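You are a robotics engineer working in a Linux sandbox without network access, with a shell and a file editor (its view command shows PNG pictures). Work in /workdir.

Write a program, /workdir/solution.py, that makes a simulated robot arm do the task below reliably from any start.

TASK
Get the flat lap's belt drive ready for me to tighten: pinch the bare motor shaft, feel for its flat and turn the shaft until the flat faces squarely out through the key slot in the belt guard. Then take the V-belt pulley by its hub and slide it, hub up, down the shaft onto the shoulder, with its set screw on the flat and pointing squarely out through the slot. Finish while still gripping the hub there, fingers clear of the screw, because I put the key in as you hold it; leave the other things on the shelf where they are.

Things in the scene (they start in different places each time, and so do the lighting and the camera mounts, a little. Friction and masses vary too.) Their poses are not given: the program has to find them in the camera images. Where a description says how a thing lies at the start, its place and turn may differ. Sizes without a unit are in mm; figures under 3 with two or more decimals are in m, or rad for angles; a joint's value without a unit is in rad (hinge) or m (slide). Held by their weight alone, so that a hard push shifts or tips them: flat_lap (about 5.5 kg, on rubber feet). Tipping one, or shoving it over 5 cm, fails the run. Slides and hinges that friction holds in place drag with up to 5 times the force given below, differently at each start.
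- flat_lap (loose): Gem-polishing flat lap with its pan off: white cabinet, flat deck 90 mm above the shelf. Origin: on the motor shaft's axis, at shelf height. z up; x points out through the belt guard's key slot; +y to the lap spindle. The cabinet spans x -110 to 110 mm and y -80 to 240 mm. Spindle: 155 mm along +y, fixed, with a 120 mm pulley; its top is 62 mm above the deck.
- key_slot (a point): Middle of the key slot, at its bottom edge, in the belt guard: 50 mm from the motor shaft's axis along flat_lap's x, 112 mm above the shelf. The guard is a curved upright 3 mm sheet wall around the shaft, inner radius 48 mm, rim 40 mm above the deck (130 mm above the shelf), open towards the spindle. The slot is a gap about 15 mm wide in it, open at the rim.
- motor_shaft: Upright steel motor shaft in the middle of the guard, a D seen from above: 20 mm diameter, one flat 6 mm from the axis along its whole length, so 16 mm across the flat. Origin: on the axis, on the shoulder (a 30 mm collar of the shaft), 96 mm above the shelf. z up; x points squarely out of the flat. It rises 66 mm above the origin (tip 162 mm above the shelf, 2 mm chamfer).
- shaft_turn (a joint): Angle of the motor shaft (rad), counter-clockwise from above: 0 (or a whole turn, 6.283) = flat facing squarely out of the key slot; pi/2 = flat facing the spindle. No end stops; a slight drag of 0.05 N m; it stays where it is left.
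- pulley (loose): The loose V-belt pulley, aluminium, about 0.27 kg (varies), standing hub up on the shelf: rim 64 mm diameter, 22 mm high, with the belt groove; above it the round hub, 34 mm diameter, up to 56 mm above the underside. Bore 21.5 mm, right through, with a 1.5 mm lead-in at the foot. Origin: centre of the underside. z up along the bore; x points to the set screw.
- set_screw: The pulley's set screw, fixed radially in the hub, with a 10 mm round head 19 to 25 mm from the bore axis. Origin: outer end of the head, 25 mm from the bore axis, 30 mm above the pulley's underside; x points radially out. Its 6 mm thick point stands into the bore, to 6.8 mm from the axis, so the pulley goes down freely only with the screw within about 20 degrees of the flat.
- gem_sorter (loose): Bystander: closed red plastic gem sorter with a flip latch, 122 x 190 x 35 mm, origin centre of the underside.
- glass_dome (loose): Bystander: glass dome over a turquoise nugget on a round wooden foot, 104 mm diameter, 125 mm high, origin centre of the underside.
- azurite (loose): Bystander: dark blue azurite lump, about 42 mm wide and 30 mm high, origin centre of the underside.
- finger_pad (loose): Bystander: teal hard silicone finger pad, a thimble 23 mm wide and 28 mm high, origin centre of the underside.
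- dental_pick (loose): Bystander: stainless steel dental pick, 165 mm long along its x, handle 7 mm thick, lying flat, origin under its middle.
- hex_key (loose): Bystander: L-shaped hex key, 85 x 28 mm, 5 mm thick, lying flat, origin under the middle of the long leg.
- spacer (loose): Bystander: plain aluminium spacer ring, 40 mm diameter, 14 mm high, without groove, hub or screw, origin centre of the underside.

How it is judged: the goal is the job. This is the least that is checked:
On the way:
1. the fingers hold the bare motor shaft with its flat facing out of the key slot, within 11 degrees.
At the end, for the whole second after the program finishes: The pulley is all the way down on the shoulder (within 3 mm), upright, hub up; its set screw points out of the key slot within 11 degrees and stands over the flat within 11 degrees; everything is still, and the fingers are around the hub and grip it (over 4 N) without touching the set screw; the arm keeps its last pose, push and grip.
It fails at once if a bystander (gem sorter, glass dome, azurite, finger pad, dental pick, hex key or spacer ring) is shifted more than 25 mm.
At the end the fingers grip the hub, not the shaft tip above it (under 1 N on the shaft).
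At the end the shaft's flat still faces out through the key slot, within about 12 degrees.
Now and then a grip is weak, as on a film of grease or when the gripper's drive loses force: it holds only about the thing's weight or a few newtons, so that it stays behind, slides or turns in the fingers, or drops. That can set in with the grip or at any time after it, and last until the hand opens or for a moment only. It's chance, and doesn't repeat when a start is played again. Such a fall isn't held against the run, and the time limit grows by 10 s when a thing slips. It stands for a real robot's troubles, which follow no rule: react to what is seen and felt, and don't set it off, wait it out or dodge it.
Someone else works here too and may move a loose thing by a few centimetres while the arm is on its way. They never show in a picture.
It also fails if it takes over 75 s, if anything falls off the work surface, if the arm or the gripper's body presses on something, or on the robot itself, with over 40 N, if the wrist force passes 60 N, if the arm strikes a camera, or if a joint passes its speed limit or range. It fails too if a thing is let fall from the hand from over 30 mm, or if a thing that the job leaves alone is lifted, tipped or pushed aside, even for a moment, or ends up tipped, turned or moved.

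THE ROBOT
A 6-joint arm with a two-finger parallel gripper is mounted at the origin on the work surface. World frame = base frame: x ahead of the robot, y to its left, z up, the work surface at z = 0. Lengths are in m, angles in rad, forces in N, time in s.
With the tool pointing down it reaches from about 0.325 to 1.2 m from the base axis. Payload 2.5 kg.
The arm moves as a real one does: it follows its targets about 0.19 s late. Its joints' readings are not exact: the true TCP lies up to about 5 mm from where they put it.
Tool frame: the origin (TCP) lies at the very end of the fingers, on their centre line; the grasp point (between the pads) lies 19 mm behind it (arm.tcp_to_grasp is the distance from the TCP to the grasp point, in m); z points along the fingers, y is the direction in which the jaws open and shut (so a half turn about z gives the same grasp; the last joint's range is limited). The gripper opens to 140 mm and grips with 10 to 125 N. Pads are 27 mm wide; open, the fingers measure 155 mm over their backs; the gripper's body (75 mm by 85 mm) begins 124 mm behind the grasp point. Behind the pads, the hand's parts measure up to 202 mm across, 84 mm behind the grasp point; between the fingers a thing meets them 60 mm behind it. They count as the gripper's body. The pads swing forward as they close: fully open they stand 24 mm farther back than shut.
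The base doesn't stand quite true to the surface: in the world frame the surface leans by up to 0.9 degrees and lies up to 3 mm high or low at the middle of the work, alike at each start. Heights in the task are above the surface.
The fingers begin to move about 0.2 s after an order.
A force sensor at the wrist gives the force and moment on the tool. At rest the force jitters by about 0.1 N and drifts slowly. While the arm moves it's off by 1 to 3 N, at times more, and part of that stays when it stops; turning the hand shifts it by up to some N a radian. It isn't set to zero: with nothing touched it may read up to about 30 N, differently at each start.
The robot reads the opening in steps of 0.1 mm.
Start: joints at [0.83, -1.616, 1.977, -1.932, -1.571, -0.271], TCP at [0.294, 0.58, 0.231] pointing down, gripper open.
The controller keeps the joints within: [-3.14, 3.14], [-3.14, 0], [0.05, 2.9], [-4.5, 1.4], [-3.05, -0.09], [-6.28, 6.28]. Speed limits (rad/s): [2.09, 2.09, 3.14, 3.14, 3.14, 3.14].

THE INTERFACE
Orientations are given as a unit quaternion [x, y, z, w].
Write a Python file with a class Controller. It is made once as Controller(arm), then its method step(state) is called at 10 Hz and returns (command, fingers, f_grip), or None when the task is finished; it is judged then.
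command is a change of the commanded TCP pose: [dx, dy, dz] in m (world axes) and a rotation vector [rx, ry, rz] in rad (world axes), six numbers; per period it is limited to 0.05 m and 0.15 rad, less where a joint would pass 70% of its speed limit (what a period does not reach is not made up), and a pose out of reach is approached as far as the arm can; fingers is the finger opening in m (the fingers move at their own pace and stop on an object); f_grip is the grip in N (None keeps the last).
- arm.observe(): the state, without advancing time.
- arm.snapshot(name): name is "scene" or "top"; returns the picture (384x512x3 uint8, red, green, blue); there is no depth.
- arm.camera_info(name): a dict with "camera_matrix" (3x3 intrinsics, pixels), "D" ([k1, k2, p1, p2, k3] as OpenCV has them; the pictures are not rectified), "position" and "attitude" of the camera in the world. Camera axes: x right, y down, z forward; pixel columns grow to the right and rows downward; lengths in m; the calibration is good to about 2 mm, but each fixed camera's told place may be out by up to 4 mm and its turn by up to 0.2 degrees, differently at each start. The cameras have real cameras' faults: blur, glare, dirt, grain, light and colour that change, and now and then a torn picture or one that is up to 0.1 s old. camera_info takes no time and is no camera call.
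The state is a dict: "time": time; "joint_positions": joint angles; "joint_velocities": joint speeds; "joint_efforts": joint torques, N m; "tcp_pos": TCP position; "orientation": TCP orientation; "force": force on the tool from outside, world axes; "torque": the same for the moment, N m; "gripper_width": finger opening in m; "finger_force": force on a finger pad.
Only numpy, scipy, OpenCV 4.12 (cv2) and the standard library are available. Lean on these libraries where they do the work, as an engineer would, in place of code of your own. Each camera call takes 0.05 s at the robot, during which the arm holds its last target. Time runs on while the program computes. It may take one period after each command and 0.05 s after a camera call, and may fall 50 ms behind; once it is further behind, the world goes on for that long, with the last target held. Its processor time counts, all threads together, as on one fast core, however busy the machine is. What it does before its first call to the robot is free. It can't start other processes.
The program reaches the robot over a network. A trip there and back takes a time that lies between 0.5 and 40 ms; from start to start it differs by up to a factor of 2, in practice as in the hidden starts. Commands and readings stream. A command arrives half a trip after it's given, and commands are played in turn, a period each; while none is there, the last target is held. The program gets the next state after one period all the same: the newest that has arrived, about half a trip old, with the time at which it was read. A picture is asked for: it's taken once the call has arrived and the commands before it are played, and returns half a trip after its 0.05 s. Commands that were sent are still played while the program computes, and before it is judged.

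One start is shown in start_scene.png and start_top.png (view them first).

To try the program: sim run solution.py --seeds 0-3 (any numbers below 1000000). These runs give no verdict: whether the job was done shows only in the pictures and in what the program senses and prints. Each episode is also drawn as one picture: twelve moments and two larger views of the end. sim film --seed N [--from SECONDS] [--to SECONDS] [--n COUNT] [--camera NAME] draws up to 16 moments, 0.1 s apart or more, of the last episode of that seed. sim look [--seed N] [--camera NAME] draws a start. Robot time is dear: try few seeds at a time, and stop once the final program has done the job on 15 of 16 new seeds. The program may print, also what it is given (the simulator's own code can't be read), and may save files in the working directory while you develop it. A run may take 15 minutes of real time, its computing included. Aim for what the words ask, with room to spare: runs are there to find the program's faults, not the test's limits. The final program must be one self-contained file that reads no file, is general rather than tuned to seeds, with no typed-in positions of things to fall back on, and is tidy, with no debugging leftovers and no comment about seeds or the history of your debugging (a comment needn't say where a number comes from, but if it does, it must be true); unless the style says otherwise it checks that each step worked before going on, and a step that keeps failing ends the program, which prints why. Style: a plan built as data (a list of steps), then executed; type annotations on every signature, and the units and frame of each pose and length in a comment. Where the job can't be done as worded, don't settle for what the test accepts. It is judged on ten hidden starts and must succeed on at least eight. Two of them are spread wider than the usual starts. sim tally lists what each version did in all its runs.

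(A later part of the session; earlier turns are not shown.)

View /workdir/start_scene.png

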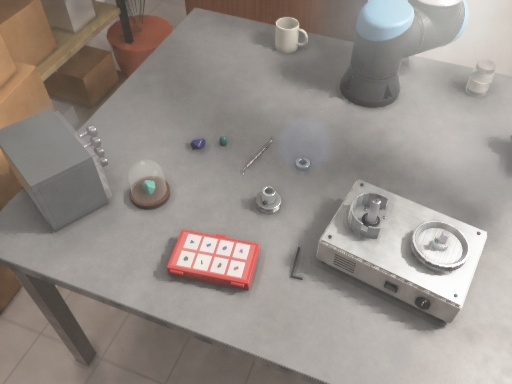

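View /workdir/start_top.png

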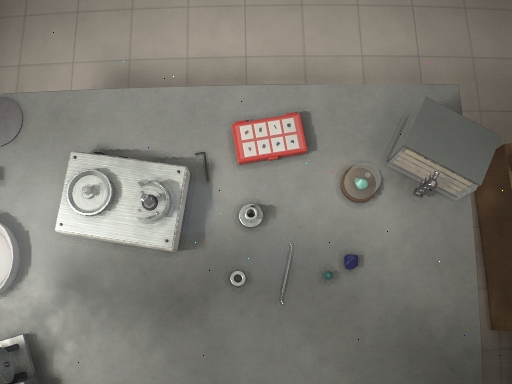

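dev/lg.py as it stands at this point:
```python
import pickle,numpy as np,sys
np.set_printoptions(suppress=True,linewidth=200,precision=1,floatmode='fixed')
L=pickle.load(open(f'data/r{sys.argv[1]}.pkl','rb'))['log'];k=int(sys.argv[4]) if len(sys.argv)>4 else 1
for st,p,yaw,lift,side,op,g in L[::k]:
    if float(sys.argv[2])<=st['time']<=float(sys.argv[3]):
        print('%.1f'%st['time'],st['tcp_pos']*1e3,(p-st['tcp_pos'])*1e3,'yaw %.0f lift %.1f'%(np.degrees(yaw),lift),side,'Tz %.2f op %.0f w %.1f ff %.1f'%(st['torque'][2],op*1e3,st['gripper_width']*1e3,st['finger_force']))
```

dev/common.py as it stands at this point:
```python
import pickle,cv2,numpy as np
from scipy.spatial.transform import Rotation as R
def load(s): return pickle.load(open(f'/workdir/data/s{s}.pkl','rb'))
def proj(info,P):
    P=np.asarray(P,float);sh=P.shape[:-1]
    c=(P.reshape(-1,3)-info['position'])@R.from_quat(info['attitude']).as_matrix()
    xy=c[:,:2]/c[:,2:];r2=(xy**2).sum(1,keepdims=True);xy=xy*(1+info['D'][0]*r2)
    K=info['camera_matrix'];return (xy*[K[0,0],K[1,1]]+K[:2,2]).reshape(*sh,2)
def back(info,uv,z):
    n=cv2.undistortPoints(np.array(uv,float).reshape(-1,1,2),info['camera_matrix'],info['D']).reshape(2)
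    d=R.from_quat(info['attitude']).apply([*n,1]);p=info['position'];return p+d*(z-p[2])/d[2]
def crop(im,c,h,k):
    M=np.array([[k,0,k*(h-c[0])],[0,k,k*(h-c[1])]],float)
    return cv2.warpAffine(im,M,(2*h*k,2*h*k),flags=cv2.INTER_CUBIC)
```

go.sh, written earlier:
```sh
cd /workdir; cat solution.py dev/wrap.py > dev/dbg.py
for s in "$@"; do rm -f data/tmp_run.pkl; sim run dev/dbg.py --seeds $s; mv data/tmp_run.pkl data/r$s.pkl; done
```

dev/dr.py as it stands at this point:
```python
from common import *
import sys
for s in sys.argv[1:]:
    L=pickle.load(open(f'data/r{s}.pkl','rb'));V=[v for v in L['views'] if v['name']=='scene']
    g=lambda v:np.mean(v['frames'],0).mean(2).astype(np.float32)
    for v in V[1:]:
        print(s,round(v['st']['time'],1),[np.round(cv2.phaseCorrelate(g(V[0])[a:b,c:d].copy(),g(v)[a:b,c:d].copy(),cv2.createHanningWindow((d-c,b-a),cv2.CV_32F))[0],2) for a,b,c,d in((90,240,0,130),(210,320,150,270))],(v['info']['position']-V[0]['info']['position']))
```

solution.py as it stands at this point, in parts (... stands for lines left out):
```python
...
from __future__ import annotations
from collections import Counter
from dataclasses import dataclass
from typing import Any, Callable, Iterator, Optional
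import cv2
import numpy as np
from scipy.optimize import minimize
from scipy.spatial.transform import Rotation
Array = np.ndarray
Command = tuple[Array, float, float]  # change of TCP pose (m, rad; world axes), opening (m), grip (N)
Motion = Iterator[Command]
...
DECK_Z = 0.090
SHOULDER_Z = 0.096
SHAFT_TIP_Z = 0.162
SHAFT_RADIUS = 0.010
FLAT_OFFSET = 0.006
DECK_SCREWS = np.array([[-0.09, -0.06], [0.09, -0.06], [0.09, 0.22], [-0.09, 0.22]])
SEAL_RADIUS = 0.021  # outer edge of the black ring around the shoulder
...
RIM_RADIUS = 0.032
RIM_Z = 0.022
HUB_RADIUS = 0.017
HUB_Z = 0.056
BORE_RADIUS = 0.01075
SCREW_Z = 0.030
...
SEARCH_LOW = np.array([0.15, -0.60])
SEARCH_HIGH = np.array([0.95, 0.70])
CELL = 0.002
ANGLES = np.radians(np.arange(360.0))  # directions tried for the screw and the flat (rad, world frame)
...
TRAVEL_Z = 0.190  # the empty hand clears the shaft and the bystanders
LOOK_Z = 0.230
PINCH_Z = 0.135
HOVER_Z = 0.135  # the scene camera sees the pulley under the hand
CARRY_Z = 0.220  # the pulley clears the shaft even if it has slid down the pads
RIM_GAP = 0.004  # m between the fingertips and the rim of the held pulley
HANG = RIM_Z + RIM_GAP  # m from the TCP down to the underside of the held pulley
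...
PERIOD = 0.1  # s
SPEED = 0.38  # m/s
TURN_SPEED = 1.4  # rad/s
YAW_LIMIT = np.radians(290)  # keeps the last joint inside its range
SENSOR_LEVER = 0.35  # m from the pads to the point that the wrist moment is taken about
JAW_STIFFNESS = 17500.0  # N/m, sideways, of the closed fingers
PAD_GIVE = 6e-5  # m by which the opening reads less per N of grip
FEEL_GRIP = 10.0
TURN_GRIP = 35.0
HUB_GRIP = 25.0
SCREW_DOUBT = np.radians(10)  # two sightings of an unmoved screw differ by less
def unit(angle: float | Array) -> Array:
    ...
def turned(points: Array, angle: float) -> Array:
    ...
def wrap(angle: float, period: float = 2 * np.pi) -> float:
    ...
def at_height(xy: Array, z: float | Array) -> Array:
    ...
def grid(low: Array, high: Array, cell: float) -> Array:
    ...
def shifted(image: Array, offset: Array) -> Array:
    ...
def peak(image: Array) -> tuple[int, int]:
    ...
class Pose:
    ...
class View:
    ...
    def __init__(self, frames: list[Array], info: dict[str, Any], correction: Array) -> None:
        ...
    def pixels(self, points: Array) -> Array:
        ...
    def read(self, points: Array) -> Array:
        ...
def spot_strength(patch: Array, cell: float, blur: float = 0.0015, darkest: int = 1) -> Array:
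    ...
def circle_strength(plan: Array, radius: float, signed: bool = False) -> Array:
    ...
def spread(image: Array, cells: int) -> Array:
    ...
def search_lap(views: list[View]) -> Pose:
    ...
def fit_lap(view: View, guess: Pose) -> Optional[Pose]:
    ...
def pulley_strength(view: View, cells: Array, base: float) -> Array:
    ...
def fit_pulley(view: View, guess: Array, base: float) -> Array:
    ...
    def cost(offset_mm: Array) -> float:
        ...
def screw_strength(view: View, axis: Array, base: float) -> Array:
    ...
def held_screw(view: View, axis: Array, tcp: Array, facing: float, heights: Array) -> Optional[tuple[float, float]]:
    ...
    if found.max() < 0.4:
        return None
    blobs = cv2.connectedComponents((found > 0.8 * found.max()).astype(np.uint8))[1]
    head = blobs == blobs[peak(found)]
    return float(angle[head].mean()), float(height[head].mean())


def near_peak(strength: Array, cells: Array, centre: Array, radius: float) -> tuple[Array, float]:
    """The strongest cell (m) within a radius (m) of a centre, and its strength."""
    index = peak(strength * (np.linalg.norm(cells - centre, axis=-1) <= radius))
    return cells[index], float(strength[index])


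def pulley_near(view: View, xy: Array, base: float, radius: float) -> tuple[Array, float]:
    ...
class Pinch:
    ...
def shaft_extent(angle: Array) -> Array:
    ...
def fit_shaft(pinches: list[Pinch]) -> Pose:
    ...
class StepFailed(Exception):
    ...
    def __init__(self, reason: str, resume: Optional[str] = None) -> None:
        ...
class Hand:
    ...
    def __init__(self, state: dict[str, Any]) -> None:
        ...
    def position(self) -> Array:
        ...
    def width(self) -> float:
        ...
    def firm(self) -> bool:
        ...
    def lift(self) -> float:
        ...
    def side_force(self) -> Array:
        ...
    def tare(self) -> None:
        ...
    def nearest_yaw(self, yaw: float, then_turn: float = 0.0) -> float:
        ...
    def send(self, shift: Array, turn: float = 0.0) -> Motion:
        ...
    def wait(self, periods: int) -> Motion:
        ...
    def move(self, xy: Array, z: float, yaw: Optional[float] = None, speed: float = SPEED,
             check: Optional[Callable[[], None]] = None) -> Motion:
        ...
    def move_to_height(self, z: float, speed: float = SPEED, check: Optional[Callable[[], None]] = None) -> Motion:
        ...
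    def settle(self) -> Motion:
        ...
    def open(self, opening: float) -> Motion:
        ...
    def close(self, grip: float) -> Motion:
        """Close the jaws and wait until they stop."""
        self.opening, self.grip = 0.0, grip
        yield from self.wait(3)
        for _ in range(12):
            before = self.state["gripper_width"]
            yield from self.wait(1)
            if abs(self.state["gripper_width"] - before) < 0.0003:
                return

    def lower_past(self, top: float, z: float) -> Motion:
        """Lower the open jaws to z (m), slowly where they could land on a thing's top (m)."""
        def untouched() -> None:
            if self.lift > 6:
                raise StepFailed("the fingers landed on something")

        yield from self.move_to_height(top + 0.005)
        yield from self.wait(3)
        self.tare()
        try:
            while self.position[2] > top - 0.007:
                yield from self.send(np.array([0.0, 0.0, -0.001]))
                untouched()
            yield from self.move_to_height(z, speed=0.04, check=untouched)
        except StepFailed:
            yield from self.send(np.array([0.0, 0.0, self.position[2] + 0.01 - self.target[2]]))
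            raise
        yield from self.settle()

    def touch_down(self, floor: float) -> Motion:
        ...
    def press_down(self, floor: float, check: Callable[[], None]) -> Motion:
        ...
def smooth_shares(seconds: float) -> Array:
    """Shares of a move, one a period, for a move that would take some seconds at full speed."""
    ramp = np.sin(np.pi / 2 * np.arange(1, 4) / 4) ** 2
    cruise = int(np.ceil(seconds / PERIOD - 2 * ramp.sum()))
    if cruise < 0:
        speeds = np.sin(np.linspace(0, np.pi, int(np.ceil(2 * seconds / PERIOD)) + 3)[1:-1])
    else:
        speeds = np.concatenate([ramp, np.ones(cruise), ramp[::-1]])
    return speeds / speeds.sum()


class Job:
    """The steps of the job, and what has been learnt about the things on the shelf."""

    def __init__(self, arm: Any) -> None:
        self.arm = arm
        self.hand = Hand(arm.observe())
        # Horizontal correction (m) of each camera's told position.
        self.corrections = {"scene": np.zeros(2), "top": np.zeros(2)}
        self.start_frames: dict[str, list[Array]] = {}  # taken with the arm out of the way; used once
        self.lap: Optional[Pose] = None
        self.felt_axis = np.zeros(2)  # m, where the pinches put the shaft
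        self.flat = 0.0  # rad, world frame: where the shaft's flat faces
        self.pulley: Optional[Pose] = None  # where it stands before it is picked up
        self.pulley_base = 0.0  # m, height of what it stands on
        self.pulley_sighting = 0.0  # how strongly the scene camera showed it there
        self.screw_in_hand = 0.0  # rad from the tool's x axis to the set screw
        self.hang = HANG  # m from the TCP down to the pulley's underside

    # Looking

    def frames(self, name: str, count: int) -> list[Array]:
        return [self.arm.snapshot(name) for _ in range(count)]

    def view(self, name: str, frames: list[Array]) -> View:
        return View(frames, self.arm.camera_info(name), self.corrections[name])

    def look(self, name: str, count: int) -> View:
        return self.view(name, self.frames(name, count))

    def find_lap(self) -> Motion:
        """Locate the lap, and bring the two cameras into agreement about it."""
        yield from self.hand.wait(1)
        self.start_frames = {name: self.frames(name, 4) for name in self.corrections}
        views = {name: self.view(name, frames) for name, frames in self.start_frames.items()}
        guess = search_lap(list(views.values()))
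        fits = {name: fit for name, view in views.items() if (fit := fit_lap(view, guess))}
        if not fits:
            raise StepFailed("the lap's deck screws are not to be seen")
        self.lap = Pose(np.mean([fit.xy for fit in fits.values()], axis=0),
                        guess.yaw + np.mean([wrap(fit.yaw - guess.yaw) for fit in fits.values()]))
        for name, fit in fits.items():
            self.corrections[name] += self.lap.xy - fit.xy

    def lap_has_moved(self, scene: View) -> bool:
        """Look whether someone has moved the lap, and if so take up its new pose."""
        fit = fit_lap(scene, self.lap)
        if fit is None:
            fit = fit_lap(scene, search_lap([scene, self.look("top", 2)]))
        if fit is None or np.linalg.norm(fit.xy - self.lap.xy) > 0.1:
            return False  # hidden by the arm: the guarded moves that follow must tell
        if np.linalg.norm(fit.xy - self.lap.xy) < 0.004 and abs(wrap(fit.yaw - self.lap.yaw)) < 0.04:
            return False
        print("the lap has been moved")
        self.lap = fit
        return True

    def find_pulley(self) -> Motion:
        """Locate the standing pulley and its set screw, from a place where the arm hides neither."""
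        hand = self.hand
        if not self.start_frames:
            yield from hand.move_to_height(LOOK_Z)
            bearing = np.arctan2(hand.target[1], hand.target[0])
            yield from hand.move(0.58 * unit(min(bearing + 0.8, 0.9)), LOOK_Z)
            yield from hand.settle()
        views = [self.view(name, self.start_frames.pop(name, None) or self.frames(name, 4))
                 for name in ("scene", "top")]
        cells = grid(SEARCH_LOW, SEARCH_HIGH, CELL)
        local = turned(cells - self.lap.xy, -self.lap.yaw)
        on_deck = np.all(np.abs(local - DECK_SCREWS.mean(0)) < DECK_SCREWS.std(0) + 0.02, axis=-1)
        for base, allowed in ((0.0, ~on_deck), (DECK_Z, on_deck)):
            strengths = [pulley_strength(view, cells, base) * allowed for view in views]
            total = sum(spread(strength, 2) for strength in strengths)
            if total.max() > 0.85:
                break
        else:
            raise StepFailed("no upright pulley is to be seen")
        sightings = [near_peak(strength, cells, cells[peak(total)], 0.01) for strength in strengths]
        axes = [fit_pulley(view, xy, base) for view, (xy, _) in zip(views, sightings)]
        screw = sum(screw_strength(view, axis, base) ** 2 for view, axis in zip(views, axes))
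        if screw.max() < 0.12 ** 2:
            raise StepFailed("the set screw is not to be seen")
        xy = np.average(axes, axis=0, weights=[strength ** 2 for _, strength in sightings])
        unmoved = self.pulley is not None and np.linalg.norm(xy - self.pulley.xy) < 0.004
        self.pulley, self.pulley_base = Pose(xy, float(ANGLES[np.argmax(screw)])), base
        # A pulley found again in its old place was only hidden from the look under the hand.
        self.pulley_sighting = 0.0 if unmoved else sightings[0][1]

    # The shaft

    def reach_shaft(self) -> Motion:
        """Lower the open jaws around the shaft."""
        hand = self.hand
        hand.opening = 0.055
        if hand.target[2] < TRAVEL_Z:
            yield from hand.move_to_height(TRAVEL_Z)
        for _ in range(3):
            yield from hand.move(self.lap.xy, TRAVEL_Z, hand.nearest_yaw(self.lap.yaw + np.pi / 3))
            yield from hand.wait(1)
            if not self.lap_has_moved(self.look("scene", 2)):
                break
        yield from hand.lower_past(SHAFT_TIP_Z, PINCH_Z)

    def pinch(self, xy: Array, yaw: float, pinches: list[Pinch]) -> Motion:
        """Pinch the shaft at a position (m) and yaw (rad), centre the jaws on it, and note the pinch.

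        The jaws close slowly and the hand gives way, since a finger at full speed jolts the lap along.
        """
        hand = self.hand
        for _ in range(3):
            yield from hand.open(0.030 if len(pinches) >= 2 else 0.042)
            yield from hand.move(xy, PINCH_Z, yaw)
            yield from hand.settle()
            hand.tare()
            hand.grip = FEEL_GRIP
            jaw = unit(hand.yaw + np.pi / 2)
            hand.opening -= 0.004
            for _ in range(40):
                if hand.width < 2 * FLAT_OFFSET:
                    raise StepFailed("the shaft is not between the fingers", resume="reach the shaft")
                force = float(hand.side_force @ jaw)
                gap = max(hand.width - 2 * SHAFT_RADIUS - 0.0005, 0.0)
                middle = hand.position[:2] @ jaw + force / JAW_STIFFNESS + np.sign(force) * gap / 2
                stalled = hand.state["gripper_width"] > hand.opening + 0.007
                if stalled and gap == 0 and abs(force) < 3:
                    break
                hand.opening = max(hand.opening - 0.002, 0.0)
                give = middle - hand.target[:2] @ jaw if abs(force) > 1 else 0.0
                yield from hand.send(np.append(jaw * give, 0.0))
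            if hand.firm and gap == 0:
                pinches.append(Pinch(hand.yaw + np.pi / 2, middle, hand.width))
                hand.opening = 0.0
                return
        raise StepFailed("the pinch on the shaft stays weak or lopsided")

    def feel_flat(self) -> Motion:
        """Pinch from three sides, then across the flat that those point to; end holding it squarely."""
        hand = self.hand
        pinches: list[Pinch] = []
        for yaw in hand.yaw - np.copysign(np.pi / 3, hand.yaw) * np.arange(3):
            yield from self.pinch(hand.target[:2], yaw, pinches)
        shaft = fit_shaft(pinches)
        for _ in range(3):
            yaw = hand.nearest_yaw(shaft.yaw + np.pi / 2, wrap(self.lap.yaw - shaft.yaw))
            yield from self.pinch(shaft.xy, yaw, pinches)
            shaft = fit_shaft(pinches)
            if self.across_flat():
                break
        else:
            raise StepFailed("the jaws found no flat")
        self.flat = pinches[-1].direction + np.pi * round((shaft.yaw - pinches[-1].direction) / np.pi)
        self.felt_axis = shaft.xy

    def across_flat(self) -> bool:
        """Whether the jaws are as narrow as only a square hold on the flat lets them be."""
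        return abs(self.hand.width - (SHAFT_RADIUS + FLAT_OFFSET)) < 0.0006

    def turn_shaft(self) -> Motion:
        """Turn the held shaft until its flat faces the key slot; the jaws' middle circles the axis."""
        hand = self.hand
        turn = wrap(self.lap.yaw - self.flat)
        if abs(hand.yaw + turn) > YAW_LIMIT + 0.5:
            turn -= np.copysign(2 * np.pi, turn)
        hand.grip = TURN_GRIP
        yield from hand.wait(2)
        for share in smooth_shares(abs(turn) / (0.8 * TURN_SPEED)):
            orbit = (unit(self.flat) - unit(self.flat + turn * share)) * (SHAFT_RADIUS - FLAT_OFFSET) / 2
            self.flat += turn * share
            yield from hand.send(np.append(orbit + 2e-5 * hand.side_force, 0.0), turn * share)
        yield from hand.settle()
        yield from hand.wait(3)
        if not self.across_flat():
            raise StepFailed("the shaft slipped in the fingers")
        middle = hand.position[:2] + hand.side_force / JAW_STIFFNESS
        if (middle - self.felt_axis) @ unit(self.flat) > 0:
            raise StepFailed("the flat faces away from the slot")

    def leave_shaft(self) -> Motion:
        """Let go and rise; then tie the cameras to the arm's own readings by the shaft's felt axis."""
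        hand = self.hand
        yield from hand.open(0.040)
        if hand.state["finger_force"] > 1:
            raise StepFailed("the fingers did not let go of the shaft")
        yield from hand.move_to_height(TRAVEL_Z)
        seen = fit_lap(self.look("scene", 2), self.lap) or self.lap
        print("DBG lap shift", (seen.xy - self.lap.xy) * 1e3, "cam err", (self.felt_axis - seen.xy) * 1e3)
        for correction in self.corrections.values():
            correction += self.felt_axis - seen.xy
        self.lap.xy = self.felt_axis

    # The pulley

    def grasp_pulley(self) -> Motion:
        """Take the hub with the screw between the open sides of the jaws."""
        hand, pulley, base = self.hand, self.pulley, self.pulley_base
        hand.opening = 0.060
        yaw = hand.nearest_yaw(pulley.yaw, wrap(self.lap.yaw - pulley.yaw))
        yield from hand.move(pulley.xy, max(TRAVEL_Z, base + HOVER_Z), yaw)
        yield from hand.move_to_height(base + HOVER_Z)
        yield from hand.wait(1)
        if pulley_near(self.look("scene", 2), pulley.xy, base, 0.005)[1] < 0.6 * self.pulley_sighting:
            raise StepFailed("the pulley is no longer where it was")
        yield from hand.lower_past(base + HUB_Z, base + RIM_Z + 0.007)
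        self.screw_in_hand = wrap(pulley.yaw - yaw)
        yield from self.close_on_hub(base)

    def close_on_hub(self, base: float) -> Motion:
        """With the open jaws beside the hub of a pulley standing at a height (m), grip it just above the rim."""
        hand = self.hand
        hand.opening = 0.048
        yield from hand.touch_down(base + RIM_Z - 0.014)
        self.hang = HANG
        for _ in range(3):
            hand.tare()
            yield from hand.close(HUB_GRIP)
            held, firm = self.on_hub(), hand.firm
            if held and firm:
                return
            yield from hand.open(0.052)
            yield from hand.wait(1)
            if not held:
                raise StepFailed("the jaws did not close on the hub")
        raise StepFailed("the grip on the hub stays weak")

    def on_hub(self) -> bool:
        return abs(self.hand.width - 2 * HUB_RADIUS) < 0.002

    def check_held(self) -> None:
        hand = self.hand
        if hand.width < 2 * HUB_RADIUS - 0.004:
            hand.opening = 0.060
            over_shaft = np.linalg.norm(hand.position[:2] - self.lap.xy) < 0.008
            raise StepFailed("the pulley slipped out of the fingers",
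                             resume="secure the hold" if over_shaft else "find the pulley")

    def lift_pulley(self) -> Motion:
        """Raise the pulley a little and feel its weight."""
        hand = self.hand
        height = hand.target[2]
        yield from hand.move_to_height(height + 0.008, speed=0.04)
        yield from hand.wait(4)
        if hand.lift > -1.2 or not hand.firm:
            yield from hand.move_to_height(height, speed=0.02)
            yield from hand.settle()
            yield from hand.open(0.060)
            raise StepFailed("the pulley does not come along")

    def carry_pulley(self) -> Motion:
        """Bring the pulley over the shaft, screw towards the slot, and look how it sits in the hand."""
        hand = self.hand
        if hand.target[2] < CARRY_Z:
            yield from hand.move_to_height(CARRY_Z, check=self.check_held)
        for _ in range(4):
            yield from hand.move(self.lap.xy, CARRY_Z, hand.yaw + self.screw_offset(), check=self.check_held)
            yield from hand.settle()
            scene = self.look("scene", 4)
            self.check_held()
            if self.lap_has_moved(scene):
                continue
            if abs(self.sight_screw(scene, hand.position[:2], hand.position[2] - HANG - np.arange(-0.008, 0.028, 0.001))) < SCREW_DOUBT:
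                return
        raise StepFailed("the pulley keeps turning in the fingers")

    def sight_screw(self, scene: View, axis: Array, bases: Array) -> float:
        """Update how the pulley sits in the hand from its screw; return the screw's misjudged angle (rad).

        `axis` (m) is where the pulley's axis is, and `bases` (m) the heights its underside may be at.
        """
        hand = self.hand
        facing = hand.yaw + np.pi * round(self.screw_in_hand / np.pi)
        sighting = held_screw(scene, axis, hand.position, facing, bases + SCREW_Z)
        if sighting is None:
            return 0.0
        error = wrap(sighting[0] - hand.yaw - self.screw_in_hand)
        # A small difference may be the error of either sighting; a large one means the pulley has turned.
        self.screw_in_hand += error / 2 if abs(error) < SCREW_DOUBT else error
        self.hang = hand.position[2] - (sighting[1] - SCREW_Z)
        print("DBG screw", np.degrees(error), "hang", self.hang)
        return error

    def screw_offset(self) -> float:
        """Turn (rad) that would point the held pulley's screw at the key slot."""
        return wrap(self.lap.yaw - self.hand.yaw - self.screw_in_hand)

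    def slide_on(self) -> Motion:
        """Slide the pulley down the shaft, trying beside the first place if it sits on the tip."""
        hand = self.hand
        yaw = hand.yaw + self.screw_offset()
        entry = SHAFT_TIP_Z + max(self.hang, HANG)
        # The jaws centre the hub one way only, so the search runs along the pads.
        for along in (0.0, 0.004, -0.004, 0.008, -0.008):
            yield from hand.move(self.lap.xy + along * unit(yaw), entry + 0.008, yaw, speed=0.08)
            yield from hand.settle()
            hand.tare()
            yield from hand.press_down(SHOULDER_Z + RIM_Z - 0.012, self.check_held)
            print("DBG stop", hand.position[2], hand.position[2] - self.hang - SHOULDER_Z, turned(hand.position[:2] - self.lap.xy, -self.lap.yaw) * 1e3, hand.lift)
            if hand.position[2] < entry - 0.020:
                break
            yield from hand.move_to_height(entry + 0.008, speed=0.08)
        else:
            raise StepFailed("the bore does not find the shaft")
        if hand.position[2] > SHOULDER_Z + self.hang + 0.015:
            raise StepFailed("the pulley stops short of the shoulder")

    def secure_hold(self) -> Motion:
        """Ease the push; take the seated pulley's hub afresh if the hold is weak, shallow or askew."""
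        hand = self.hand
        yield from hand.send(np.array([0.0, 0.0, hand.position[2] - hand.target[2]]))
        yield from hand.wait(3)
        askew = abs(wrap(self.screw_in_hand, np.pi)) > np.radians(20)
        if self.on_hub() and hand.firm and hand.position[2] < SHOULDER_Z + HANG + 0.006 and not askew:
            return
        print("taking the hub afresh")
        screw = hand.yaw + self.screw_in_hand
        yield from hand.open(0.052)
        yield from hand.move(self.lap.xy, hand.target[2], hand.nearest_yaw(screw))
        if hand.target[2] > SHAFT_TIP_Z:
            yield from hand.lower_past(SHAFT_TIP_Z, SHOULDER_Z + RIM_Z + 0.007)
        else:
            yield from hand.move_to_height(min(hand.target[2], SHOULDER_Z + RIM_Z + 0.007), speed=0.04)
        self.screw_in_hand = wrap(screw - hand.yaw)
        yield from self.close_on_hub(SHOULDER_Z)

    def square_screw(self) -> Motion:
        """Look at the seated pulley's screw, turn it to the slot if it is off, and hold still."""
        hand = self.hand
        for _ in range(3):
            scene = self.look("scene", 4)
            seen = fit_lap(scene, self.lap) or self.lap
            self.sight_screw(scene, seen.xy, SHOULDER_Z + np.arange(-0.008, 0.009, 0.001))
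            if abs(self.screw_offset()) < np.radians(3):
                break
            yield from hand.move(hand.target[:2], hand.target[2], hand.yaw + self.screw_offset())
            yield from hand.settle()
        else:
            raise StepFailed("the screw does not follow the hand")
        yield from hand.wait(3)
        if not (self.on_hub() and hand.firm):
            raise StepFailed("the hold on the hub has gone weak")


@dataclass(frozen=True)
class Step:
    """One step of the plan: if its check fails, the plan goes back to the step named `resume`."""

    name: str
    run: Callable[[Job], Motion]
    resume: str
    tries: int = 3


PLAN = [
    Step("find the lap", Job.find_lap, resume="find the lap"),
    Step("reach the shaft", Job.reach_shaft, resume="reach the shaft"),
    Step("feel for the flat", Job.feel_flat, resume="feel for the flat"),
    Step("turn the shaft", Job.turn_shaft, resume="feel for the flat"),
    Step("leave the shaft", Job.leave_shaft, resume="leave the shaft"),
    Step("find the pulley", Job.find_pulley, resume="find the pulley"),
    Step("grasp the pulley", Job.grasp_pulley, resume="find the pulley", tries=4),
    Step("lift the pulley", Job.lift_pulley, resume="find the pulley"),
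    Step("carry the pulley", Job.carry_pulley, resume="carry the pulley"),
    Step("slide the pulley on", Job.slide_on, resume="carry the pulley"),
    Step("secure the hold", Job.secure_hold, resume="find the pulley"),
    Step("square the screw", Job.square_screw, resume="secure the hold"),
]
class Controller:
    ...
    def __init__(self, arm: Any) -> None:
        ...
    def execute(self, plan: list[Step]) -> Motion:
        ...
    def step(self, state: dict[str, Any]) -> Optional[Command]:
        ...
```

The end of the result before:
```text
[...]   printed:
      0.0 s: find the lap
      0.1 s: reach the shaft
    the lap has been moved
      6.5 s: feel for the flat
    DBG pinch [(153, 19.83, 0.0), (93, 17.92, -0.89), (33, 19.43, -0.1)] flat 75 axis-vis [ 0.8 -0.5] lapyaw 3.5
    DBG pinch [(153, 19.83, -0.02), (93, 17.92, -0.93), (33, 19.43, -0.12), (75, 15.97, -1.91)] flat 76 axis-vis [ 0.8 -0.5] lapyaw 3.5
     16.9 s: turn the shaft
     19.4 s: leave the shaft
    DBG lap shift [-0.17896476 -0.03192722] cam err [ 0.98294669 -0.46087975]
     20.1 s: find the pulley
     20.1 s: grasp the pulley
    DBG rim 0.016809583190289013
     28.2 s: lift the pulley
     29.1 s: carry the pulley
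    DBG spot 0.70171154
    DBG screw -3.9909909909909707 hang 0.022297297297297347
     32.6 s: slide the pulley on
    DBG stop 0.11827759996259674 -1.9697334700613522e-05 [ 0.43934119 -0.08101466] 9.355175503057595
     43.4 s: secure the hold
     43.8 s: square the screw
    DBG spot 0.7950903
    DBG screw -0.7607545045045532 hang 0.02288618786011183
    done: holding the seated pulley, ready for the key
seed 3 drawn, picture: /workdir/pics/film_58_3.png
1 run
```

```bash
cd /workdir; python3 dev/lg.py 2 2.2 3.2 2; python3 dev/lg.py 3 1.6 2.2 2; python3 - <<'E'
s=open('solution.py').read()
def rep(a,b):
    global s
    assert s.count(a)==1,(s.count(a),a)
    s=s.replace(a,b)
def between(a,b,new):
    global s
    i=s.index(a);j=s.index(b,i);s=s[:i]+new+s[j:]
rep('''    def lower_past(self, top: float, z: float) -> Motion:
        """Lower the open jaws to z (m), slowly where they could land on a thing's top (m)."""
''','''    def lower_past(self, top: float, z: float, last_look: Optional[Callable[[], None]] = None) -> Motion:
        """Lower the open jaws to z (m), slowly where they could land on a thing's top (m).

        `last_look` is called with the fingertips just above that top.
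        """
''')
rep('''        yield from self.wait(3)
        self.tare()
        try:''','''        yield from self.wait(2)
        if last_look:
            last_look()
        yield from self.wait(1)
        self.tare()
        try:''')
between('''        hand = self.hand
        hand.opening = 0.055''','    def pinch(self','''        def last_look() -> None:
            if self.lap_has_moved(self.look("scene", 2)):
                raise StepFailed("the lap has been moved")

        hand = self.hand
        hand.opening = 0.055
        if hand.target[2] < TRAVEL_Z:
            yield from hand.move_to_height(TRAVEL_Z)
        yield from hand.move(self.lap.xy, TRAVEL_Z, hand.nearest_yaw(self.lap.yaw + np.pi / 3))
        yield from hand.lower_past(SHAFT_TIP_Z, PINCH_Z, last_look)

''')
rep('''        print("the lap has been moved")
''','')
rep('resume="reach the shaft"),\n    Step("feel','resume="reach the shaft", tries=4),\n    Step("feel')
rep('''        yield from hand.lower_past(base + HUB_Z, base + RIM_Z + 0.007)
''','''        yield from hand.lower_past(base + HUB_Z, base + RIM_Z + 0.007, self.check_rim_in_place)
''')
rep('''    def close_on_hub(''','''    def check_rim_in_place(self) -> None:
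        """Fail if the pulley's rim, which shows past the fingers, is clearly somewhere else."""
        xy = self.pulley.xy
        cells = grid(xy - 0.09, xy + 0.09, CELL)
        rim = circle_strength(self.look("scene", 2).read(at_height(cells, self.pulley_base + RIM_Z)), RIM_RADIUS)
        here, anywhere = (near_peak(rim, cells, xy, radius)[1] for radius in (0.007, 0.05))
        print("DBG rimlook", here, anywhere)
        if self.pulley_sighting and anywhere > 1.5 * here:
            raise StepFailed("the pulley has been moved")

    def close_on_hub(''')
rep('''        xy = np.average(axes, axis=0, weights=[strength ** 2 for _, strength in sightings])
''','''        xy = triangulate(views, axes, base + HUB_Z)
''')
rep('''def near_peak(''','''def triangulate(views: list[View], seen: list[Array], z: float) -> Array:
    """Horizontal position (m) of a point that two views put at `seen` (m) if it is at about height z (m)."""
    slopes = [(view.position[:2] - xy) / (view.position[2] - z) for view, xy in zip(views, seen)]
    spread_per_m = slopes[0] - slopes[1]
    rise = np.clip((seen[1] - seen[0]) @ spread_per_m / (spread_per_m @ spread_per_m), -0.006, 0.006)
    return np.mean([xy + slope * rise for xy, slope in zip(seen, slopes)], axis=0)


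def near_peak(''')
rep("if self.across_flat():","if self.across_flat(0.00035):")
rep("if not self.across_flat():","if not self.across_flat(0.0006):")
between("    def across_flat","    def turn_shaft",'''    def across_flat(self, tolerance: float) -> bool:
        """Whether the jaws are within a tolerance (m) of a square hold; each degree off adds 0.14 mm."""
        return abs(self.hand.width - (SHAFT_RADIUS + FLAT_OFFSET)) < tolerance

''')
open('solution.py','w').write(s)
E
cat >> dev/wrap.py <<'E'
def _truth(job):
    h=job.hand
    print('DBG end t',round(h.state['time'],1),'z',round(h.position[2],4),'w',round(h.width,4),'ff',round(h.state['finger_force'],1),'lift',round(h.lift,1))
    if not TRUTH or h.state['time']>60: return
    yield from h.move_to_height(h.target[2]+.002,speed=.02);yield from h.wait(3)
    y0=h.yaw;rec=[]
    for d,n in((1,17),(0,4),(-1,34),(0,3)):
        for _ in range(n):
            yield from h.send(np.zeros(3),d*np.radians(2))
            rec.append((np.degrees(wrap(Rotation.from_quat(h.state['orientation']).as_euler('xyz')[2]-y0)),h.state['torque'][2]))
    _L['truth']=rec
PLAN.append(Step('truth',_truth,'truth'))
TRUTH=True
E
cat > dev/tr.py <<'E'
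import pickle,sys,numpy as np,cv2
ims=[]
for s in sys.argv[1:]:
    r=np.array(pickle.load(open(f'data/r{s}.pkl','rb')).get('truth',[[0,0]]));im=np.full((300,440,3),255,np.uint8)
    for a in range(-30,31,10): cv2.line(im,(220+a*6,0),(220+a*6,300),(200,200,200))
    cv2.polylines(im,[np.c_[220+r[:,0]*6,150-(r[:,1]-r[0,1])*300].astype(np.int32)],False,(0,0,255));cv2.putText(im,s,(5,20),0,.7,(0,0,0));ims.append(im)
while len(ims)%4: ims.append(ims[0]*0)
cv2.imwrite('pics/t.png',np.vstack([np.hstack(ims[i:i+4]) for i in range(0,len(ims),4)]))
E
bash dev/go.sh 1 4 6 7; python3 dev/tr.py 1 4 6 7
```

View /workdir/pics/t.png

```text
2.3 [415.3 182.8 201.6] [  28.7 -101.4   -7.7] yaw 46 lift -0.5 [0.1 0.1] Tz -0.03 op 55 w 54.9 ff 0.0
2.5 [435.9 114.5 196.3] [ 22.1 -79.5  -5.9] yaw 44 lift -0.7 [ 0.1 -0.1] Tz -0.04 op 55 w 54.9 ff 0.0
2.7 [452.5  56.9 192.0] [  7.0 -26.9  -2.0] yaw 44 lift -0.8 [ 0.4 -0.7] Tz -0.04 op 55 w 54.9 ff 0.0
3.0 [459.2  31.0 189.9] [  0.2  -1.1 -16.2] yaw 44 lift 0.1 [0.1 0.0] Tz -0.03 op 55 w 54.9 ff 0.0
3.2 [459.6  30.0 181.1] [ -0.2  -0.1 -14.1] yaw 44 lift 0.6 [0.1 0.1] Tz -0.03 op 55 w 54.9 ff 0.0
1.7 [371.1 393.9 215.2] [ 38.2 -98.2  -9.0] yaw 63 lift 0.4 [-0.0 -0.0] Tz -0.02 op 55 w 54.9 ff 0.0
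1.9 [398.1 327.3 209.2] [ 38.2 -98.4  -8.9] yaw 63 lift -1.9 [-0.0  0.0] Tz -0.02 op 55 w 54.9 ff 0.0
2.1 [425.2 260.8 203.3] [ 38.2 -98.6  -8.9] yaw 63 lift 0.1 [ 0.0 -0.0] Tz -0.02 op 55 w 54.9 ff 0.0
seed 1: ran (51.33 s, 0.41 s of it while the program computed)
  peaks (forces smoothed over 0.04 s; joint_speed as a share of its limit): {'wrist_N': 23.4, 'joint_speed': 0.63}
  printed:
      0.0 s: find the lap
      0.1 s: reach the shaft
      5.4 s: feel for the flat
    DBG pinch [(168, 18.06, -0.81), (108, 19.39, -0.13), (48, 19.96, 0.0)] flat 148 axis-vis [ 3.1 -6.5] lapyaw 18.0
    DBG pinch [(168, 18.06, -0.9), (108, 19.39, -0.19), (48, 19.96, 0.04), (-32, 16.01, 1.83)] flat 149 axis-vis [ 3.  -6.5] lapyaw 18.0
     16.0 s: turn the shaft
     19.4 s: leave the shaft
    DBG lap shift [ 0.01245586 -0.02501974] cam err [ 2.96515579 -6.45553608]
     20.1 s: find the pulley
     20.1 s: grasp the pulley
    DBG rimlook 0.4023885130882263 0.4023885130882263
    DBG rim 0.01705665023347445
     28.2 s: lift the pulley
     29.1 s: carry the pulley
    DBG spot 0.6495492
    DBG screw -7.926829268292684 hang 0.020073170731707363
     31.6 s: slide the pulley on
    DBG stop 0.1184663570945673 0.002393186362859942 [ 1.83369956 -0.16534316] 8.619875914372315
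     42.6 s: secure the hold
     43.0 s: square the screw
    DBG spot 0.5983602
    DBG screw -4.019343986543257 hang 0.018955581012921954
     43.5 s: truth
    DBG end t 43.5 z 0.1186 w 0.0341 ff 24.9 lift 3.2
    done: holding the seated pulley, ready for the key
seed 1 drawn, picture: /workdir/pics/film_59_1.png
1 run
seed 4: ran (50.62 s, 0.42 s of it while the program computed)
  peaks (forces smoothed over 0.04 s; joint_speed as a share of its limit): {'wrist_N': 32.29, 'joint_speed': 0.43}
  printed:
      0.0 s: find the lap
      0.1 s: reach the shaft
      6.0 s: feel for the flat
    DBG pinch [(133, 19.78, -0.31), (73, 19.78, 0.31), (13, 16.09, 1.54)] flat 191 axis-vis [ 4.7 -2.7] lapyaw -16.8
    DBG pinch [(133, 19.78, -0.45), (73, 19.78, 0.43), (13, 16.09, 1.8), (11, 16.04, 1.61)] flat 192 axis-vis [ 4.4 -2.8] lapyaw -16.8
     15.5 s: turn the shaft
     19.2 s: leave the shaft
    DBG lap shift [-0.9647371  -0.20380476] cam err [ 5.38024303 -2.55469467]
     19.9 s: find the pulley
     19.9 s: grasp the pulley
    DBG rimlook 0.35089585185050964 0.36151623725891113
    DBG rim 0.01669848142715344
     27.8 s: lift the pulley
     28.7 s: carry the pulley
    DBG spot 0.8088501
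    DBG screw 5.22794117647059 hang 0.02284558823529409
     31.2 s: slide the pulley on
    DBG stop 0.1182979521506762 -0.0005476360846178863 [-1.11734476 -0.24446482] 8.695215538708464
     41.9 s: secure the hold
     42.3 s: square the screw
    DBG spot 0.7698468
    DBG screw 1.5134179467965325 hang 0.022431446494238394
     42.8 s: truth
    DBG end t 42.8 z 0.1184 w 0.0341 ff 25.1 lift 4.4
    done: holding the seated pulley, ready for the key
seed 4 drawn, picture: /workdir/pics/film_60_4.png
1 run
seed 6: ran (50.22 s, 0.42 s of it while the program computed)
  peaks (forces smoothed over 0.04 s; joint_speed as a share of its limit): {'wrist_N': 22.67, 'joint_speed': 0.44}
  printed:
      0.0 s: find the lap
      0.1 s: reach the shaft
      5.4 s: feel for the flat
    DBG pinch [(145, 18.0, 0.79), (85, 19.39, 0.18), (25, 19.83, -0.06)] flat 306 axis-vis [ 2.2 -0.1] lapyaw -4.8
    DBG pinch [(145, 18.0, 0.79), (85, 19.39, 0.19), (25, 19.83, -0.04), (-54, 15.97, -1.9)] flat 305 axis-vis [ 2.2 -0.1] lapyaw -4.8
     16.2 s: turn the shaft
     18.3 s: leave the shaft
    DBG lap shift [-0.00752284 -0.07936366] cam err [2.18848979 0.00696293]
     19.0 s: find the pulley
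     19.0 s: grasp the pulley
    DBG rimlook 0.27461522817611694 0.3242453336715698
    DBG rim 0.016963916657212204
     27.2 s: lift the pulley
     28.1 s: carry the pulley
    DBG spot 0.7582245
    DBG screw 2.4296296296296886 hang 0.022192592592592625
     30.6 s: slide the pulley on
    DBG stop 0.11808692806089588 -0.0001056645316967475 [0.4329495  0.05188414] 8.462241197178598
     41.5 s: secure the hold
     41.9 s: square the screw
    DBG spot 0.75220144
    DBG screw 0.13001277139205236 hang 0.021869049188969716
     42.4 s: truth
    DBG end t 42.4 z 0.1182 w 0.0341 ff 24.9 lift 3.3
    done: holding the seated pulley, ready for the key
seed 6 drawn, picture: /workdir/pics/film_61_6.png
1 run
seed 7: ran (53.03 s, 0.43 s of it while the program computed)
  peaks (forces smoothed over 0.04 s; joint_speed as a share of its limit): {'wrist_N': 26.96, 'joint_speed': 0.52}
  printed:
      0.0 s: find the lap
      0.1 s: reach the shaft
      5.5 s: feel for the flat
    DBG pinch [(139, 18.31, -0.67), (79, 19.22, -0.2), (19, 19.9, 0.0)] flat 116 axis-vis [ 5.  -2.3] lapyaw -10.9
    DBG pinch [(139, 18.31, -0.73), (79, 19.22, -0.23), (19, 19.9, 0.03), (-64, 15.96, 1.87)] flat 117 axis-vis [ 4.9 -2.3] lapyaw -10.9
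     16.2 s: turn the shaft
     19.5 s: leave the shaft
    DBG lap shift [0.03219092 0.01393119] cam err [ 4.88085501 -2.32058365]
     20.2 s: find the pulley
     20.2 s: grasp the pulley
    DBG rimlook 0.37657150626182556 0.37657150626182556
    DBG rim 0.017026245302850632
     29.5 s: lift the pulley
     30.4 s: carry the pulley
    DBG spot 0.71611667
    DBG screw -5.529411764705875 hang 0.02707352941176472
     33.4 s: slide the pulley on
    DBG stop 0.11838345961417232 -0.0046900697975924 [-2.79687968 -0.53602052] 8.240936591097729
     44.3 s: secure the hold
     44.7 s: square the screw
    DBG spot 0.72734517
    DBG screw -1.6311274509803937 hang 0.02291949310044339
     45.2 s: truth
    DBG end t 45.2 z 0.1186 w 0.0341 ff 25.4 lift 3.2
    done: holding the seated pulley, ready for the key
seed 7 drawn, picture: /workdir/pics/film_62_7.png
1 run
```

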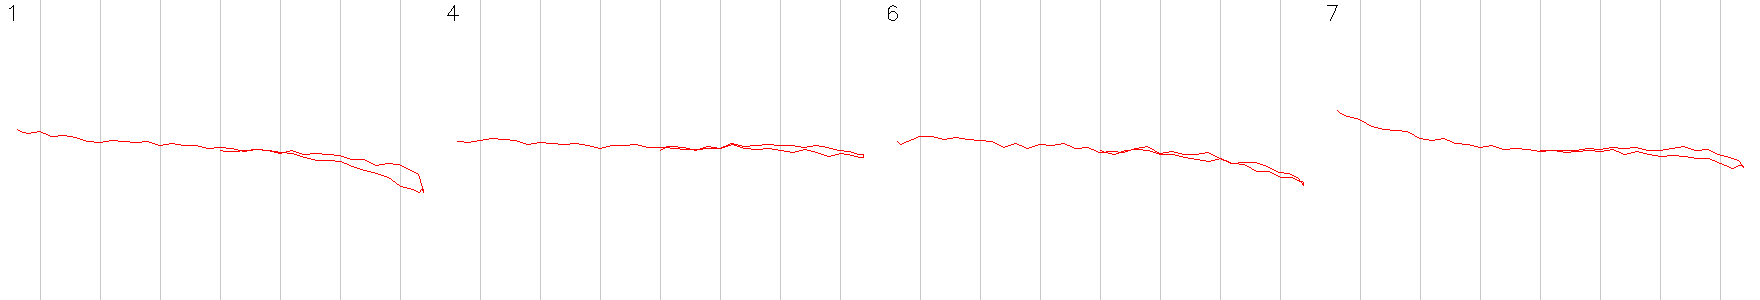

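```bash
cd /workdir; python3 - <<'E'
s=open('dev/wrap.py').read()
i=s.index("    yield from h.move_to_height(h.target[2]+.002");j=s.index("PLAN.append")
s=s[:i]+'''    yield from h.open(.05);yield from h.move_to_height(.22);yield from h.move(.58*unit(np.arctan2(h.target[1],h.target[0])+.75),.24);yield from h.wait(2)
    out=[]
    for n in('scene','top'):
        v=job.look(n,4);f=fit_lap(v,job.lap) or job.lap;x=screw_strength(v,f.xy,SHOULDER_Z)*(np.abs(wrap(ANGLES-job.lap.yaw))<1)
        out.append((n,round(float(np.degrees(wrap(ANGLES[np.argmax(x)]-f.yaw))),1),round(float(x.max()),2)))
    print('DBG TRUTH',out)
'''+s[j:]
open('dev/wrap.py','w').write(s)
E
cat > dev/tv.py <<'E'
from common import *
import sys;sys.path.insert(0,'/workdir')
from solution import *
rows=[]
for s in sys.argv[1:]:
    L=pickle.load(open(f'data/r{s}.pkl','rb'))
    for v in L['views']:
        if v['fn']=='_truth':
            V=View(v['frames'],v['info'],v['corr']);f=fit_lap(V,Pose(*v['lap'])) or Pose(*v['lap'])
            g=grid(np.full(2,-.06),np.full(2,.06),.12/299)[...,::-1]*[1,1];im=V.read(at_height(f.xy+turned(g,f.yaw),.126))
            lo,hi=np.percentile(im,[0.5,99.5]);im=cv2.cvtColor(np.clip((im-lo)/(hi-lo)*255,0,255).astype(np.uint8),cv2.COLOR_GRAY2BGR)
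            for a in(-11,0,11):
                for r in(.012,.015,.030,.034): cv2.circle(im,tuple(np.round((r*unit(np.radians(a))[::-1]+.06)/.12*299).astype(int)),1,(0,0,255),-1)
            cv2.putText(im,s+v['name'],(4,16),0,.6,(0,255,255));rows.append(im)
while len(rows)%6:rows.append(rows[0]*0)
cv2.imwrite('pics/t.png',np.vstack([np.hstack(rows[i:i+6]) for i in range(0,len(rows),6)]))
E
bash dev/go.sh 1 8 9 10 11 12 | grep -v "pinch\|drawn\|1 run"; python3 dev/tv.py 1 8 9 10 11 12
```

View /workdir/pics/t.png

```text
seed 1: ran (49.1 s, 0.4 s of it while the program computed)
  peaks (forces smoothed over 0.04 s; joint_speed as a share of its limit): {'wrist_N': 23.57, 'joint_speed': 0.64}
  printed:
      0.0 s: find the lap
      0.1 s: reach the shaft
      5.4 s: feel for the flat
     16.0 s: turn the shaft
     19.4 s: leave the shaft
    DBG lap shift [ 0.01867058 -0.02185233] cam err [ 2.96011704 -6.45929421]
     20.1 s: find the pulley
     20.1 s: grasp the pulley
    DBG rimlook 0.38963526487350464 0.38963526487350464
    DBG rim 0.017030271425057593
     28.3 s: lift the pulley
     29.2 s: carry the pulley
    DBG spot 0.6827084
    DBG screw -10.025641025640999 hang 0.020102564102564086
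    DBG spot 0.66507214
    DBG screw -2.712820512820566 hang 0.019538461538461505
     32.9 s: slide the pulley on
    DBG stop 0.11842368825937968 0.002885226720918177 [1.99238707 0.0226459 ] 8.50986232935311
     43.8 s: secure the hold
     44.2 s: square the screw
    DBG spot 0.6350572
    DBG screw 1.2415554142827077 hang 0.018952190939202557
     44.7 s: truth
    DBG end t 44.7 z 0.1185 w 0.0341 ff 24.9 lift 3.4
    DBG TRUTH [('scene', 4.9, 0.28), ('top', 6.0, 0.08)]
    done: holding the seated pulley, ready for the key
seed 8: ran (48.67 s, 0.42 s of it while the program computed)
  peaks (forces smoothed over 0.04 s; joint_speed as a share of its limit): {'wrist_N': 20.12, 'joint_speed': 0.43}; upsets: ['flat_lap was moved 16 mm at 2.7 s']
  printed:
      0.0 s: find the lap
      0.1 s: reach the shaft
    could not reach the shaft: the lap has been moved
      2.9 s: reach the shaft
      6.6 s: feel for the flat
     17.3 s: turn the shaft
     19.9 s: leave the shaft
    DBG lap shift [2.72074093 2.88040811] cam err [-1.22484113 -0.68454047]
     20.6 s: find the pulley
     20.6 s: grasp the pulley
    DBG rimlook 0.279269278049469 0.3709636926651001
    DBG rim 0.016796104251338602
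     28.8 s: lift the pulley
     29.7 s: carry the pulley
    DBG spot 0.8706552
    DBG screw 0.10975609756096567 hang 0.02235975609756094
     32.5 s: slide the pulley on
    DBG stop 0.11840229938187195 4.254328431101129e-05 [ 2.53862631 -0.22166309] 8.888331062834428
     43.5 s: secure the hold
     43.9 s: square the screw
    DBG spot 0.8685114
    DBG screw 0.6513075182298222 hang 0.024066733133446067
     44.4 s: truth
    DBG end t 44.4 z 0.1185 w 0.0341 ff 25.0 lift 3.9
    DBG TRUTH [('scene', -1.4, 0.56), ('top', -4.5, 0.55)]
    done: holding the seated pulley, ready for the key
seed 9: ran (48.71 s, 0.63 s of it while the program computed)
  peaks (forces smoothed over 0.04 s; joint_speed as a share of its limit): {'wrist_N': 33.56, 'joint_speed': 0.41}; upsets: ['flat_lap was moved 22 mm at 2.6 s']
  printed:
      0.0 s: find the lap
      0.1 s: reach the shaft
    could not reach the shaft: the lap has been moved
      2.9 s: reach the shaft
      7.0 s: feel for the flat
     17.2 s: turn the shaft
     20.5 s: leave the shaft
    DBG lap shift [-0.07876128 -0.24433649] cam err [-0.16364752 -4.11047807]
     21.2 s: find the pulley
     21.2 s: grasp the pulley
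    DBG rimlook 0.4738573431968689 0.4738573431968689
    DBG rim 0.017722426282331172
     29.0 s: lift the pulley
     29.9 s: carry the pulley
    DBG spot 0.8100626
    DBG screw -4.559210526315799 hang 0.02423026315789467
     33.0 s: slide the pulley on
    DBG stop 0.11822561089661329 -0.002004652261281381 [-2.62022873  0.01755814] 8.921211636866307
     43.5 s: secure the hold
     43.9 s: square the screw
    DBG spot 0.84106
    DBG screw -1.563091366055573 hang 0.021982171610466228
     44.5 s: truth
    DBG end t 44.5 z 0.1184 w 0.0341 ff 25.2 lift 4.3
    DBG TRUTH [('scene', -0.4, 0.39), ('top', -0.0, 0.31)]
    done: holding the seated pulley, ready for the key
seed 10: ran (48.06 s, 0.42 s of it while the program computed)
  peaks (forces smoothed over 0.04 s; joint_speed as a share of its limit): {'wrist_N': 18.39, 'joint_speed': 0.41}
  printed:
      0.0 s: find the lap
      0.1 s: reach the shaft
      5.6 s: feel for the flat
     15.7 s: turn the shaft
     19.8 s: leave the shaft
    DBG lap shift [-0.10986599 -0.09752371] cam err [ 0.23085328 -3.40309005]
     20.5 s: find the pulley
     20.5 s: grasp the pulley
    DBG rimlook 0.30904465913772583 0.34857019782066345
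    DBG rim 0.016827666943100162
     28.4 s: lift the pulley
     29.4 s: carry the pulley
    DBG spot 0.7165466
    DBG screw 9.007692307692313 hang 0.0221076923076923
     31.9 s: slide the pulley on
    DBG stop 0.11837809903041266 0.0002704067227203566 [0.44863779 0.13418526] 8.142449219869343
     42.8 s: secure the hold
     43.2 s: square the screw
    DBG spot 0.8108273
    DBG screw 3.8894122731201364 hang 0.02362071273100176
     43.7 s: truth
    DBG end t 43.7 z 0.1185 w 0.0341 ff 24.9 lift 3.3
    DBG TRUTH [('scene', 2.9, 0.39), ('top', -1.7, 0.56)]
    done: holding the seated pulley, ready for the key
seed 11: ran (48.55 s, 0.42 s of it while the program computed)
  peaks (forces smoothed over 0.04 s; joint_speed as a share of its limit): {'wrist_N': 30.85, 'joint_speed': 0.44}
  printed:
      0.0 s: find the lap
      0.1 s: reach the shaft
      5.4 s: feel for the flat
     15.8 s: turn the shaft
     18.5 s: leave the shaft
    DBG lap shift [ 0.07654542 -0.77171003] cam err [6.29536601 0.55738281]
     19.2 s: find the pulley
     19.2 s: grasp the pulley
    DBG rimlook 0.27697300910949707 0.3154104948043823
    DBG rim 0.01611875231171341
     27.8 s: lift the pulley
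     28.6 s: carry the pulley
    DBG spot 0.6437503
    DBG screw -2.9917355371900958 hang 0.026867768595041336
     31.9 s: slide the pulley on
    DBG stop 0.11843259036498727 -0.004435178230054071 [-4.68090891 -0.56971489] 7.988571175364858
     43.4 s: secure the hold
     43.8 s: square the screw
    DBG spot 0.65483296
    DBG screw -4.414846517119242 hang 0.023443241904129913
     44.3 s: truth
    DBG end t 44.3 z 0.1186 w 0.0341 ff 24.8 lift 1.6
    DBG TRUTH [('scene', -2.3, 0.42), ('top', -10.1, 0.03)]
    done: holding the seated pulley, ready for the key
seed 12: ran (61.28 s, 0.62 s of it while the program computed)
  peaks (forces smoothed over 0.04 s; joint_speed as a share of its limit): {'wrist_N': 21.84, 'joint_speed': 0.56}
  printed:
      0.0 s: find the lap
      0.1 s: reach the shaft
      5.7 s: feel for the flat
     16.0 s: turn the shaft
     19.0 s: leave the shaft
    DBG lap shift [ 0.05746479 -0.29457042] cam err [-0.64483964 -3.72844076]
     19.7 s: find the pulley
     19.7 s: grasp the pulley
    DBG rimlook 0.3758499324321747 0.3758499324321747
    DBG rim 0.017145651216476286
     27.6 s: lift the pulley
    could not lift the pulley: the pulley does not come along
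     29.6 s: find the pulley
     32.5 s: grasp the pulley
    DBG rimlook 0.382542222738266 0.382542222738266
    DBG rim 0.017109153017003526
     41.1 s: lift the pulley
     42.0 s: carry the pulley
    DBG spot 0.83789784
    DBG screw 0.8048780487804998 hang 0.02051219512195121
     45.1 s: slide the pulley on
    DBG stop 0.11850181196435859 0.0019896168424073796 [1.64771483 0.61672166] 8.270824245908031
     56.0 s: secure the hold
     56.4 s: square the screw
    DBG spot 0.8076829
    DBG screw -2.735772357723582 hang 0.021376799470099045
     56.9 s: truth
    DBG end t 56.9 z 0.1187 w 0.0341 ff 25.2 lift 3.8
    DBG TRUTH [('scene', -1.8, 0.34), ('top', -4.6, 0.48)]
    done: holding the seated pulley, ready for the key
```

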